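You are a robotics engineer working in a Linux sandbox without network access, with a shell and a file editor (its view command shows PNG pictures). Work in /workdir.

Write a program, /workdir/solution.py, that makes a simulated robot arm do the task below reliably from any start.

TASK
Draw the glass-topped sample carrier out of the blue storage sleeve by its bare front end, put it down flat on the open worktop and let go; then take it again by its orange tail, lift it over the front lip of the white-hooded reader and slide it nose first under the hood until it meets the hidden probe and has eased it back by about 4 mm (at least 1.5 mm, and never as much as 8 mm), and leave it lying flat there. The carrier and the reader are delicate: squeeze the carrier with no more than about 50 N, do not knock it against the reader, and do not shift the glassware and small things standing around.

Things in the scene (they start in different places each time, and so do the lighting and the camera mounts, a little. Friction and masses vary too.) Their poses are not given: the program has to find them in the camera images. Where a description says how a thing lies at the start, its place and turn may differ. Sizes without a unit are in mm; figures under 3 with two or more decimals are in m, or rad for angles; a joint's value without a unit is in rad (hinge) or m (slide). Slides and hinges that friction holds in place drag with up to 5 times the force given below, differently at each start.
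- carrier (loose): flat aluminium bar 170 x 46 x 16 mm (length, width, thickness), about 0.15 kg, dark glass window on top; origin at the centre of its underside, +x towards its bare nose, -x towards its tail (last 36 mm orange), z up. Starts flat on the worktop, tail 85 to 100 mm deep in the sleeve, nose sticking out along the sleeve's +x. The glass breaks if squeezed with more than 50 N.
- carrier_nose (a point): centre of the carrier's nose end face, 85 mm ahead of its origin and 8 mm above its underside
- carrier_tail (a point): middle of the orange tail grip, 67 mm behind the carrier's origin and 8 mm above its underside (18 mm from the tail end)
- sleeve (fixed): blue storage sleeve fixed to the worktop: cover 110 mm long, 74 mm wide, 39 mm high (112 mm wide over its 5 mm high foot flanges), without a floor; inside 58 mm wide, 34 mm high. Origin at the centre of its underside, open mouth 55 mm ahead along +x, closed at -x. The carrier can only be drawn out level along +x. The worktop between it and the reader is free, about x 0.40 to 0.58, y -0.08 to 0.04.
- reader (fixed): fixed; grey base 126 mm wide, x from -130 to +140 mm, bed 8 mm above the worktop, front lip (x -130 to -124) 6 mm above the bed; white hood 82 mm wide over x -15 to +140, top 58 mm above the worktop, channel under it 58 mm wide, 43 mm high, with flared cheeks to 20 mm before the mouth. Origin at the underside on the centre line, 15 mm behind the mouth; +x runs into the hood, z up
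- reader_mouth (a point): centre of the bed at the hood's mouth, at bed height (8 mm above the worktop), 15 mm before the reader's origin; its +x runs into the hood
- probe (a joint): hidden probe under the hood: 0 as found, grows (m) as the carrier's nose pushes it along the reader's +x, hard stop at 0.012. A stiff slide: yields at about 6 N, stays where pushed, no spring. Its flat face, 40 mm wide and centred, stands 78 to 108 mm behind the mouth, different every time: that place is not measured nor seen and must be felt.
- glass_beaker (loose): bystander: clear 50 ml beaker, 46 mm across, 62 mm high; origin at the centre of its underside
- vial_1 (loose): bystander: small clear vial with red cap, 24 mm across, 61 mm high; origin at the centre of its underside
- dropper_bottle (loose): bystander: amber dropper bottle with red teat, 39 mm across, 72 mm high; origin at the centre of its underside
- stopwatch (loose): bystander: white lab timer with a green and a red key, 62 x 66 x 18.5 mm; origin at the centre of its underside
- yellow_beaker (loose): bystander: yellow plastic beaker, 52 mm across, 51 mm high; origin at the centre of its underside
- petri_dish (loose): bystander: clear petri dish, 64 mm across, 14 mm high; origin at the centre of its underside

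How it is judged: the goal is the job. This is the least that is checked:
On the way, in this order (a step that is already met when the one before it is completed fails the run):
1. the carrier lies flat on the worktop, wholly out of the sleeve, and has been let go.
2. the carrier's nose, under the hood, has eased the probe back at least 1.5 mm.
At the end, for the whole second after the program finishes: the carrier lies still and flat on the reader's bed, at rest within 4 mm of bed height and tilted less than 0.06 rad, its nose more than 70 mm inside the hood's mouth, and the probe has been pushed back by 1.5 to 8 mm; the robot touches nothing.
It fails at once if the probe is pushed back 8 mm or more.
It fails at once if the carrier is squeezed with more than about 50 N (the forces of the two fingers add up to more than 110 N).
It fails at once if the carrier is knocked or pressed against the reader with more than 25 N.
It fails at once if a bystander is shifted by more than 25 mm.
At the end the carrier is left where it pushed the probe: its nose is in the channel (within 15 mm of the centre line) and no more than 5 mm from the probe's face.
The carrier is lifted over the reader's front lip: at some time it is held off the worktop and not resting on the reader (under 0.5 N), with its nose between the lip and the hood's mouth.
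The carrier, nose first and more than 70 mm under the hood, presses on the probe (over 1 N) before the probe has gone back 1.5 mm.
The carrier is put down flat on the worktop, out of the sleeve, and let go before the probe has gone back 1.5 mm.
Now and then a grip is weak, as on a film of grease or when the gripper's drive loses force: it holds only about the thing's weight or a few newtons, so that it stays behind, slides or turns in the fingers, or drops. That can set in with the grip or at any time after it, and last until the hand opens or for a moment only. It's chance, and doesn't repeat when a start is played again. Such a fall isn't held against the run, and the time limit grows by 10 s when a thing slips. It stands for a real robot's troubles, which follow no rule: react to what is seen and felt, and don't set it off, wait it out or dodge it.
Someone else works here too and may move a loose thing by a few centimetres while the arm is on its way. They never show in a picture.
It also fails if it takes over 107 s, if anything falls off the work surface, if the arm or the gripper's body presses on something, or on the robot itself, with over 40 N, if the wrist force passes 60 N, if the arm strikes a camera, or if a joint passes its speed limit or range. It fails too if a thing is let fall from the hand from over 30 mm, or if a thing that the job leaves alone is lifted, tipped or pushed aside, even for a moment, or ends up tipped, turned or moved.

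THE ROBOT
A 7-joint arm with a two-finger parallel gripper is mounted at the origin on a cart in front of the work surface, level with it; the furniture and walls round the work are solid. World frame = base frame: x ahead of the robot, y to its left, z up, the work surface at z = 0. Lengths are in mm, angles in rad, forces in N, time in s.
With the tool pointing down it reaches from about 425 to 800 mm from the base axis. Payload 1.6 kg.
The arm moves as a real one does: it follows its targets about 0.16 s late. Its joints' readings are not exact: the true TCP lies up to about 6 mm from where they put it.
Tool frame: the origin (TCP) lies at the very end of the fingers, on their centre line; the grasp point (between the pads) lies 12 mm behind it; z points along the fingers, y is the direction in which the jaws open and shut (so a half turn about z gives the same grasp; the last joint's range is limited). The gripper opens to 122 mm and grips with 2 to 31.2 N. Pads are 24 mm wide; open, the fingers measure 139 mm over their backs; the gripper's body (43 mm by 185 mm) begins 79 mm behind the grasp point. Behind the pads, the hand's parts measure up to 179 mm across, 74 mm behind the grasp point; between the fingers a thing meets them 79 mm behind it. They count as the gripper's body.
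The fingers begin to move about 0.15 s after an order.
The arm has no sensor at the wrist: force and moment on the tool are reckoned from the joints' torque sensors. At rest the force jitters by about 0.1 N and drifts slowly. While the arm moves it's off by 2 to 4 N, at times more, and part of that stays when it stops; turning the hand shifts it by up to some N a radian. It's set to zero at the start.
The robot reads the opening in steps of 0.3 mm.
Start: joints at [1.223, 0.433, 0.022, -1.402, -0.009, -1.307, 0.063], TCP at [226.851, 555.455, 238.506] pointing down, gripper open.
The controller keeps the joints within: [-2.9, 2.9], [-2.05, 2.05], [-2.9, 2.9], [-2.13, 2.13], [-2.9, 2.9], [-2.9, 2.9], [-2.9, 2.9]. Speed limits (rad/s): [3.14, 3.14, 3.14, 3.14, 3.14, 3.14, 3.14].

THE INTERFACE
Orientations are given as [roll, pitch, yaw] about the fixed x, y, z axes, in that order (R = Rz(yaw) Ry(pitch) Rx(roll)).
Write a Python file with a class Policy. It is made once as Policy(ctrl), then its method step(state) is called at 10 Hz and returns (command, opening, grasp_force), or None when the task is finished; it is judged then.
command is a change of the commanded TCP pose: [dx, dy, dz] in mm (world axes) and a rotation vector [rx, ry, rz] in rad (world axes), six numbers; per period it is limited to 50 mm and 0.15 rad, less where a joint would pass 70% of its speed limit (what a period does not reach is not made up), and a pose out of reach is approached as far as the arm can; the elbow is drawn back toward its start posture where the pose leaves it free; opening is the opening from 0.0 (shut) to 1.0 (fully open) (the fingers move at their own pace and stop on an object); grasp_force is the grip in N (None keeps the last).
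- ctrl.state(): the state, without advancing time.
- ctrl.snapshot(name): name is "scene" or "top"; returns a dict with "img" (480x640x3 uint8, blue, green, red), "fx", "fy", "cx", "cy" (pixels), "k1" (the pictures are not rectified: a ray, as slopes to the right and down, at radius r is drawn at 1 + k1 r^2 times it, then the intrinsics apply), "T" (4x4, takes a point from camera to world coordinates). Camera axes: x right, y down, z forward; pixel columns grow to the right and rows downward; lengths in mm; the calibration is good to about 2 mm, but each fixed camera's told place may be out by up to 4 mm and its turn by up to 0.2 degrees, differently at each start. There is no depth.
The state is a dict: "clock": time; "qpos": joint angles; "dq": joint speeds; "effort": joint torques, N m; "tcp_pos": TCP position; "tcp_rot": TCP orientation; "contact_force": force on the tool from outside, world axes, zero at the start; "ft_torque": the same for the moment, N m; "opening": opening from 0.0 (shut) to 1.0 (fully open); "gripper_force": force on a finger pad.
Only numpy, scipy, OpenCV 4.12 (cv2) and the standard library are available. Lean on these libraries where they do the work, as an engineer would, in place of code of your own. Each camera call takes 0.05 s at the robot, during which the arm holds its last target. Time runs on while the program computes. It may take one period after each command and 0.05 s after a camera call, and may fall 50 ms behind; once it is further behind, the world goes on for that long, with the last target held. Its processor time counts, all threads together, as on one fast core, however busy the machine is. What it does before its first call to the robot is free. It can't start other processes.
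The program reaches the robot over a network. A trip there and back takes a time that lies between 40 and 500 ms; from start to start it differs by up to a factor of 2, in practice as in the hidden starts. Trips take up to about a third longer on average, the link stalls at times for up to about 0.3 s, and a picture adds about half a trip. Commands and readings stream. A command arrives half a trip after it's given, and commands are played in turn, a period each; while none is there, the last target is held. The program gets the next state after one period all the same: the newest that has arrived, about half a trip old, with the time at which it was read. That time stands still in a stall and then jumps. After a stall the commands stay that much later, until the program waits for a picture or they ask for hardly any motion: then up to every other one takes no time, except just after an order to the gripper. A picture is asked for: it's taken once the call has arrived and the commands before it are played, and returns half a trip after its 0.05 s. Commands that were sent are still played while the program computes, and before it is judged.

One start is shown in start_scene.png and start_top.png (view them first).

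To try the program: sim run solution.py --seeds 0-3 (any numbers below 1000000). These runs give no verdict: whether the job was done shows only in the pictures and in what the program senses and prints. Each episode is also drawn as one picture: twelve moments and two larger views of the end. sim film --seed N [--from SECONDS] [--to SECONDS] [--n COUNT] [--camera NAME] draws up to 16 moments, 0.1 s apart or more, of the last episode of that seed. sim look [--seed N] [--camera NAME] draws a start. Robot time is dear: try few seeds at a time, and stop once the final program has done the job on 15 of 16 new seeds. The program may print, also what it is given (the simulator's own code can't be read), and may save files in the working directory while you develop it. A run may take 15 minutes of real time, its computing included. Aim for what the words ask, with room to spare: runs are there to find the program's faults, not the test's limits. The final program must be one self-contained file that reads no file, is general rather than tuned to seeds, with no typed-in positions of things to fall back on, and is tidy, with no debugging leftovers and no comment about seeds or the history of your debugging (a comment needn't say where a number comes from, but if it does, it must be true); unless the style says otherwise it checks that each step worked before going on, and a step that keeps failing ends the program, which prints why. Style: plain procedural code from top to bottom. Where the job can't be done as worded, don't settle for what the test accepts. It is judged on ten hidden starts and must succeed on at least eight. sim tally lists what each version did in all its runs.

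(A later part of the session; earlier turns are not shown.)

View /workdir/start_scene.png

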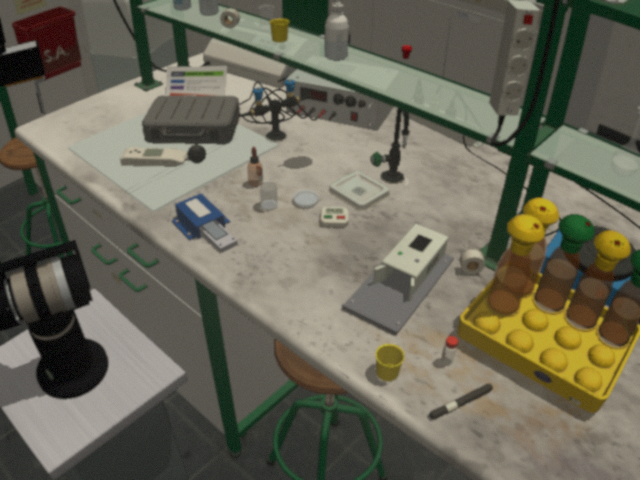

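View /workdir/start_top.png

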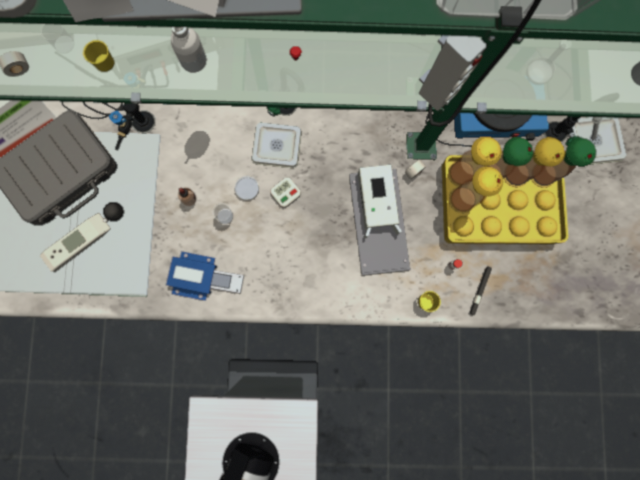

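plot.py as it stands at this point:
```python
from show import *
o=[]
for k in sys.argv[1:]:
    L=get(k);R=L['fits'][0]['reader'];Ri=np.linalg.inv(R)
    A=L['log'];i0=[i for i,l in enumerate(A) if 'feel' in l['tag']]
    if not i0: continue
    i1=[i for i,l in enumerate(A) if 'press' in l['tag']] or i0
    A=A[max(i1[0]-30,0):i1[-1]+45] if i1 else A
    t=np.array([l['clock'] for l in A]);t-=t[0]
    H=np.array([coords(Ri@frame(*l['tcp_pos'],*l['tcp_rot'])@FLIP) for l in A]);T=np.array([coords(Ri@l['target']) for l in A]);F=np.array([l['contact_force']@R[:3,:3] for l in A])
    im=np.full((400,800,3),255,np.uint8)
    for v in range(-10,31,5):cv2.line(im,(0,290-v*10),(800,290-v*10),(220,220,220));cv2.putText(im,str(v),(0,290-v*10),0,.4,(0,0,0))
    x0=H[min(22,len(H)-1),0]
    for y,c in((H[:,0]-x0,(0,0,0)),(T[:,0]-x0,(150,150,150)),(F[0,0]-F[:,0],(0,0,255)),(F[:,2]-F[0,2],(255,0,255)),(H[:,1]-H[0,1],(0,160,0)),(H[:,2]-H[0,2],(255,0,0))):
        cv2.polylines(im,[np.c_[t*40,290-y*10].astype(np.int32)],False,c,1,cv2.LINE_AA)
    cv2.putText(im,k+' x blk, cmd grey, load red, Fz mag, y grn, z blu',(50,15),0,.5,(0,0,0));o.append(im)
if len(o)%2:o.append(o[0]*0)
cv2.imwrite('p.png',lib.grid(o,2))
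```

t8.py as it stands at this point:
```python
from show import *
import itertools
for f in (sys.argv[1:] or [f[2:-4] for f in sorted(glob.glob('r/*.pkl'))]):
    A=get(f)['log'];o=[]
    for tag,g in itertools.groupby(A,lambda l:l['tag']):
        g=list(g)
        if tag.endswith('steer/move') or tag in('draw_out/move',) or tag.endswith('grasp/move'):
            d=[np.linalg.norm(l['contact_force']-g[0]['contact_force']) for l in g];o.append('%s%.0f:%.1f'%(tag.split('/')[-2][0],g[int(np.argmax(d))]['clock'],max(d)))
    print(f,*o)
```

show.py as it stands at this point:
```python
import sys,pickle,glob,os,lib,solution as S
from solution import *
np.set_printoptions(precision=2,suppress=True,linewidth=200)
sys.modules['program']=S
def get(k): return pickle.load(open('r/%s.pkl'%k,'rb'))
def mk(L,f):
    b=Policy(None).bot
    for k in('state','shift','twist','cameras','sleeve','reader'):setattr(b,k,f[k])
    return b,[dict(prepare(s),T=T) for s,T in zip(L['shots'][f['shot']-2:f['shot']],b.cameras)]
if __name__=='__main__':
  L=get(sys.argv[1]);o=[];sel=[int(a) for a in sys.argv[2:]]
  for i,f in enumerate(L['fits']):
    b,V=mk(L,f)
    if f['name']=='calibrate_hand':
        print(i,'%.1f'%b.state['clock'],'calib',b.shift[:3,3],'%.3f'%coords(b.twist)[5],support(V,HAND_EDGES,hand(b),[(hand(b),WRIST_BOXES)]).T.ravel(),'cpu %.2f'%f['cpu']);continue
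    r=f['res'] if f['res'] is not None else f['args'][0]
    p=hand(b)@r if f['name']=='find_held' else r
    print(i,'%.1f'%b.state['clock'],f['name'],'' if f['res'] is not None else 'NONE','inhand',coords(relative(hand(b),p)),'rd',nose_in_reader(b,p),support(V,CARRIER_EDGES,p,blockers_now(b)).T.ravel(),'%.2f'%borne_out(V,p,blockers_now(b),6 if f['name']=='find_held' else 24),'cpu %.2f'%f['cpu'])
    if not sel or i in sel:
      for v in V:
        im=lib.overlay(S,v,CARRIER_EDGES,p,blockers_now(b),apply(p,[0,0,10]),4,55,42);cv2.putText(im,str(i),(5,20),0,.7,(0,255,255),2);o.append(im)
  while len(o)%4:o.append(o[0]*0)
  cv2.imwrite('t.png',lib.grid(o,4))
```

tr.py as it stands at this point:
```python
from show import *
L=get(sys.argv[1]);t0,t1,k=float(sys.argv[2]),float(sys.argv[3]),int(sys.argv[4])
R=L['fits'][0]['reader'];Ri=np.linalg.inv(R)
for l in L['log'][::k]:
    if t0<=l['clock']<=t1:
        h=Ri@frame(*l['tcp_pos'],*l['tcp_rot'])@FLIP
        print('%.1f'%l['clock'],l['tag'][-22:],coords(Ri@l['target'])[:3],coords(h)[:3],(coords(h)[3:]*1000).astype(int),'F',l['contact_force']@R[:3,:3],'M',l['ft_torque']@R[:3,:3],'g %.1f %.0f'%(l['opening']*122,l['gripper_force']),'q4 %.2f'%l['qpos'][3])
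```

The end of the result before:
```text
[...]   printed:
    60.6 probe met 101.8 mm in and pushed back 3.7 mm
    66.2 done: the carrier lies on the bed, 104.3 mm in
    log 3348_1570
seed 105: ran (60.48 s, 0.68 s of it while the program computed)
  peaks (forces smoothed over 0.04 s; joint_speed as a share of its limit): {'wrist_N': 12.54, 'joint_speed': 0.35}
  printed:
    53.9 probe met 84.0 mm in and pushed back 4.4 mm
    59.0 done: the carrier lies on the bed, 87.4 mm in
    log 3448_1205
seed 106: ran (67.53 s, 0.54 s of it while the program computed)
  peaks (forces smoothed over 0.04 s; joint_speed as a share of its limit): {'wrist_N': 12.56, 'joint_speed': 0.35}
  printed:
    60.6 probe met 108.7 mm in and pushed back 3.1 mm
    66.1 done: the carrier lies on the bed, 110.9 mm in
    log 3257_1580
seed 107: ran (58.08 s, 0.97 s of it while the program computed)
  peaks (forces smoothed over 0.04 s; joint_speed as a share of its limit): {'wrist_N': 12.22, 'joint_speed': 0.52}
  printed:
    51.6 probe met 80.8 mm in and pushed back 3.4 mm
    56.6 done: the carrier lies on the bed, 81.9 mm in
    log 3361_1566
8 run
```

```bash
cd /workdir; K=$(ls r | sed 's/.pkl//'); python3 plot.py $K; python3 t8.py; python3 show.py 3276_1302 | head -9| cut -c1-160; python3 tr.py 3276_1302 21.5 26 2 | awk '{print $1,$2,$(NF-4),$(NF-3),$(NF-2)}' | tr '\n' ';'; echo; python3 show.py 3644_1421 4 5 6 7 8 9 10 11| cut -c1-160; python3 tr.py 3644_1421 22 41 2 | awk '{print $1,$(NF-3),$(NF-2)}' | tr '\n' ';'
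cat > by.py <<'E'
from show import *
o=[]
for f in sorted(glob.glob('r/*.pkl')):
    L=get(f[2:-4]);a,b=L['shots'][0],L['shots'][-2]
    A,B=[lib.ortho(s,560,-100,10,220,420,2.) for s in(a,b)]
    g=lambda x:cv2.cvtColor(x,cv2.COLOR_BGR2GRAY)
    o.append(np.clip(128+3*(g(B).astype(int)-g(A)),0,255).astype(np.uint8))
while len(o)%4:o.append(o[0]*0)
cv2.imwrite('by.png',lib.grid(o,4))
E
python3 by.py
```

View /workdir/p.png

View /workdir/t.png

View /workdir/by.png

```text
3257_1580 g8:2.1 g9:1.6 d14:5.7 g20:1.9 g22:1.2 s25:2.6 s27:3.9 s29:3.4 s32:4.2 s34:1.8 s37:0.9 s61:0.9
3276_1302 g7:3.4 g8:0.8 d13:3.5 g19:2.5 g21:1.5 s24:2.0 g31:1.8 g32:1.7 s35:2.0 s38:2.5 s40:2.8 s43:4.6 s47:2.6 s48:1.3 s69:0.8
3348_1570 g7:2.9 g10:2.1 d12:4.6 g20:1.5 g22:1.7 s25:2.5 s27:2.4 s30:2.1 s31:3.3 s35:2.0 s38:1.6 s61:0.9
3361_1566 g7:1.8 g9:1.7 d11:2.3 g20:2.2 g22:2.0 s24:2.9 s26:1.3 s29:2.3 s31:5.7 s34:2.0 s36:1.4 s52:1.4
3403_1249 g8:2.7 g9:1.6 d13:3.8 g21:2.0 g23:1.9 s25:2.4 s27:2.2 s31:2.8 s33:3.8 s36:1.6 s38:1.4 s58:0.6
3448_1205 g6:1.7 g9:1.5 d13:3.9 g20:2.8 g21:1.5 s24:2.8 s27:2.7 s30:1.6 s32:3.3 s35:3.0 s37:1.9 s54:1.3
3455_1498 g8:2.2 g10:2.2 d13:3.9 g21:3.0 g22:2.9 s25:2.7 s27:2.4 s30:2.0 s33:2.7 s37:3.3 s38:1.5 s57:0.8
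3644_1421 g7:2.2 g9:2.1 d12:3.3 g21:2.4 g23:2.6 s25:3.5 s25:0.0 g32:1.8 g33:1.4 s36:2.0 s38:2.3 g45:2.0 g47:2.4 s49:3.2 s52:2.9 s53:2.9 s58:2.6 s60:0.9 s82:1.0
0 0.0 find_lying  inhand [-358.8  -384.28 -235.18    0.     -0.     -2.95] rd [-169.18  314.85    0.      0.      0.     -1.63] [29 30 28 30] 0.95 cpu 0.05
1 5.8 calib [-2.29 -2.56  1.64] 0.016 [32 32 26 32] cpu 0.03
2 5.8 find_lying  inhand [ 13.15  17.91 -65.61   0.01  -0.    -0.03] rd [-169.89  314.98    0.      0.      0.     -1.64] [29 30 28 30] 0.95 cpu 0.04
3 18.8 calib [-2.   -1.64  1.44] 0.016 [31 31 28 30] cpu 0.03
4 18.8 find_lying  inhand [117.78  -2.01 -63.85   0.01  -0.     0.02] rd [-138.11  199.29    0.      0.      0.     -1.39] [64 64 62 64] 0.97 cpu 0.05
5 24.8 find_held NONE inhand [68.01  0.   -4.34  0.    0.   -0.  ] rd [-138.37  199.35   26.89   -0.01    0.     -1.39] [49 50 17 57] 0.46 cpu 0.08
6 30.3 calib [-2.2  -2.82  2.17] 0.015 [30 30 30 30] cpu 0.03
7 30.3 find_lying  inhand [111.9   -1.03 -65.67   0.    -0.    -0.  ] rd [-137.8   200.33    0.      0.      0.     -1.39] [64 64 64 64] 1.00 cpu 0.05
8 36.2 find_held  inhand [67.79  0.22 -2.92 -0.   -0.   -0.01] rd [-138.35  199.05   25.77   -0.01    0.     -1.4 ] [50 50 55 57] 0.98 cpu 0.09
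21.6 load_reader/grasp/move g 72.1 0;21.8 load_reader/grasp/move g 72.1 0;22.0 load_reader/grasp/hold g 72.1 0;22.2 d_reader/grasp/set_gap g 72.1 0;22.4 d_reader/grasp/set_gap g 69.5 0;22.6 d_reader/grasp/set_gap g 59.5 0;22.8 der/grasp/set_gap/hold g 49.3 0;23.0 der/grasp/set_gap/hold g 45.7 30;23.2 r_and_check/steer/move g 45.7 30;23.4 r_and_check/steer/move g 45.7 30;23.6 r_and_check/steer/move g 45.7 30;23.8 r_and_check/steer/move g 45.7 30;24.0 er_and_check/look/hold g 45.7 30;24.2 er_and_check/look/hold g 45.7 30;24.4 d_reader/lower_to_rest g 45.7 30;25.1 d_reader/lower_to_rest g 45.7 30;25.3 d_reader/lower_to_rest g 45.7 30;25.5 d_reader/lower_to_rest g 45.7 30;25.7 d_reader/lower_to_rest g 45.7 30;25.9 d_reader/lower_to_rest g 45.7 30;
0 0.0 find_lying  inhand [-304.65 -360.08 -235.41    0.     -0.     -2.85] rd [-211.93  310.79    0.      0.      0.     -1.55] [30 30 28 30] 0.97 cpu 0.04
1 6.4 calib [-1.1   3.56  1.88] 0.014 [32 32 31 31] cpu 0.03
2 6.4 find_lying  inhand [ 20.21   9.16 -65.09   0.01  -0.    -0.03] rd [-212.47  310.89    0.      0.      0.     -1.57] [30 30 27 30] 0.95 cpu 0.04
3 19.6 calib [-1.    3.65  2.7 ] 0.019 [35 35 29 29] cpu 0.03
4 19.6 find_lying  inhand [118.55  -1.19 -65.36   0.01  -0.    -0.01] rd [-190.96  196.35    0.      0.      0.     -1.46] [64 64 58 64] 0.86 cpu 0.05
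5 25.8 find_held  inhand [68.06  0.05 -5.77 -0.    0.01 -0.  ] rd [-191.2   196.69   26.63   -0.      0.01   -1.46] [50 50 50 53] 0.97 cpu 0.06
6 30.8 calib [-0.94  4.45  2.2 ] 0.018 [32 33 29 29] cpu 0.03
7 30.8 find_lying  inhand [111.9   -1.66 -64.14   0.01  -0.     0.02] rd [-190.68  199.42    0.      0.      0.     -1.44] [64 64 64 64] 1.00 cpu 0.05
8 36.8 find_held  inhand [67.87  0.25 -5.82  0.    0.01 -0.01] rd [-190.87  200.13   26.22   -0.01    0.01   -1.45] [51 51 52 56] 0.94 cpu 0.09
9 40.2 find_held NONE inhand [67.87  0.25 -5.82  0.    0.01 -0.01] rd [-64.17  89.97  27.9   -0.     0.    -1.3 ] [39 44  5 50] 0.21 cpu 0.00
10 44.4 calib [0.38 5.66 2.04] 0.017 [23 23 24 24] cpu 0.04
11 44.4 find_lying  inhand [110.6   -6.99 -64.76   0.01  -0.    -0.  ] rd [-62.69  93.66   0.     0.     0.    -1.29] [64 64 55 64] 0.80 cpu 0.05
12 50.5 find_held  inhand [68.84 -0.15 -5.18  0.    0.   -0.01] rd [-63.26  93.38  27.35  -0.01   0.01  -1.3 ] [44 44 52 55] 0.94 cpu 0.09
13 55.8 find_held  inhand [69.76 -0.36 -5.18  0.    0.   -0.  ] rd [-14.92   1.02  23.66  -0.01   0.     0.01] [30 34 18 19] 0.90 cpu 0.04
14 61.1 find_held  inhand [69.35 -0.36 -5.18  0.    0.   -0.  ] rd [66.78  0.4  12.73 -0.01  0.    0.  ] [ 6  9 11 12] 0.92 cpu 0.01
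15 72.9 find_held  inhand [69.39 -0.36 -5.18  0.    0.   -0.  ] rd [100.93  -1.87  11.01  -0.     0.    -0.  ] [ 6  6 12 12] 1.00 cpu 0.01
16 81.8 find_held  inhand [69.65 -0.36 -5.18  0.    0.   -0.  ] rd [102.71  -0.21  13.15  -0.01   0.     0.  ] [ 6  6 12 12] 1.00 cpu 0.01
17 87.1 calib [0.9 5.  2.6] 0.016 [27 28 33 34] cpu 0.04
18 87.1 find_lying  inhand [ 72.26 -42.06 -65.76   0.01  -0.     0.01] rd [103.48   1.83   8.     0.     0.     0.01] [ 8  8 25 25] 1.00 cpu 0.03
22.0 72.1 0;22.2 72.1 0;22.4 72.1 0;22.6 72.1 0;22.8 72.1 0;23.0 72.1 0;23.2 72.1 0;23.4 63.0 0;23.6 53.1 0;23.8 45.7 30;24.0 45.7 30;24.2 45.7 30;24.4 45.7 30;24.6 45.7 30;24.8 45.7 30;25.0 45.7 30;25.2 45.7 30;26.0 36.1 0;26.2 36.1 0;26.4 36.1 0;26.6 36.1 0;26.8 36.1 0;27.0 36.1 0;27.2 36.1 0;27.4 36.1 0;27.6 36.1 0;27.8 36.1 0;28.0 45.4 0;28.2 55.7 0;28.4 61.9 0;28.6 61.9 0;28.8 61.9 0;29.0 61.9 0;29.2 61.9 0;29.4 61.9 0;29.6 61.9 0;29.8 61.9 0;30.0 61.9 0;30.2 61.9 0;31.0 61.9 0;31.2 62.2 0;31.4 71.8 0;31.6 72.1 0;31.8 72.1 0;32.0 72.1 0;32.2 72.1 0;32.4 72.1 0;32.6 72.1 0;32.8 72.1 0;33.0 72.1 0;33.2 72.1 0;33.4 72.1 0;33.6 72.1 0;33.8 72.1 0;34.0 72.1 0;34.2 72.1 0;34.4 67.7 0;34.6 57.8 0;34.8 47.2 0;35.0 45.7 30;35.2 45.7 30;35.4 45.7 30;35.6 45.7 30;35.8 45.7 30;36.0 45.7 30;36.2 45.7 30;37.0 45.7 30;37.2 45.7 30;37.4 45.7 30;37.6 45.7 30;37.8 45.7 30;38.0 45.7 30;38.2 45.7 30;38.4 45.7 30;38.6 45.7 30;38.8 45.7 30;39.0 45.7 30;39.2 45.7 30;39.4 45.7 30;40.2 36.1 0;40.5 36.1 0;40.7 36.1 0;40.9 36.1 0;
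```

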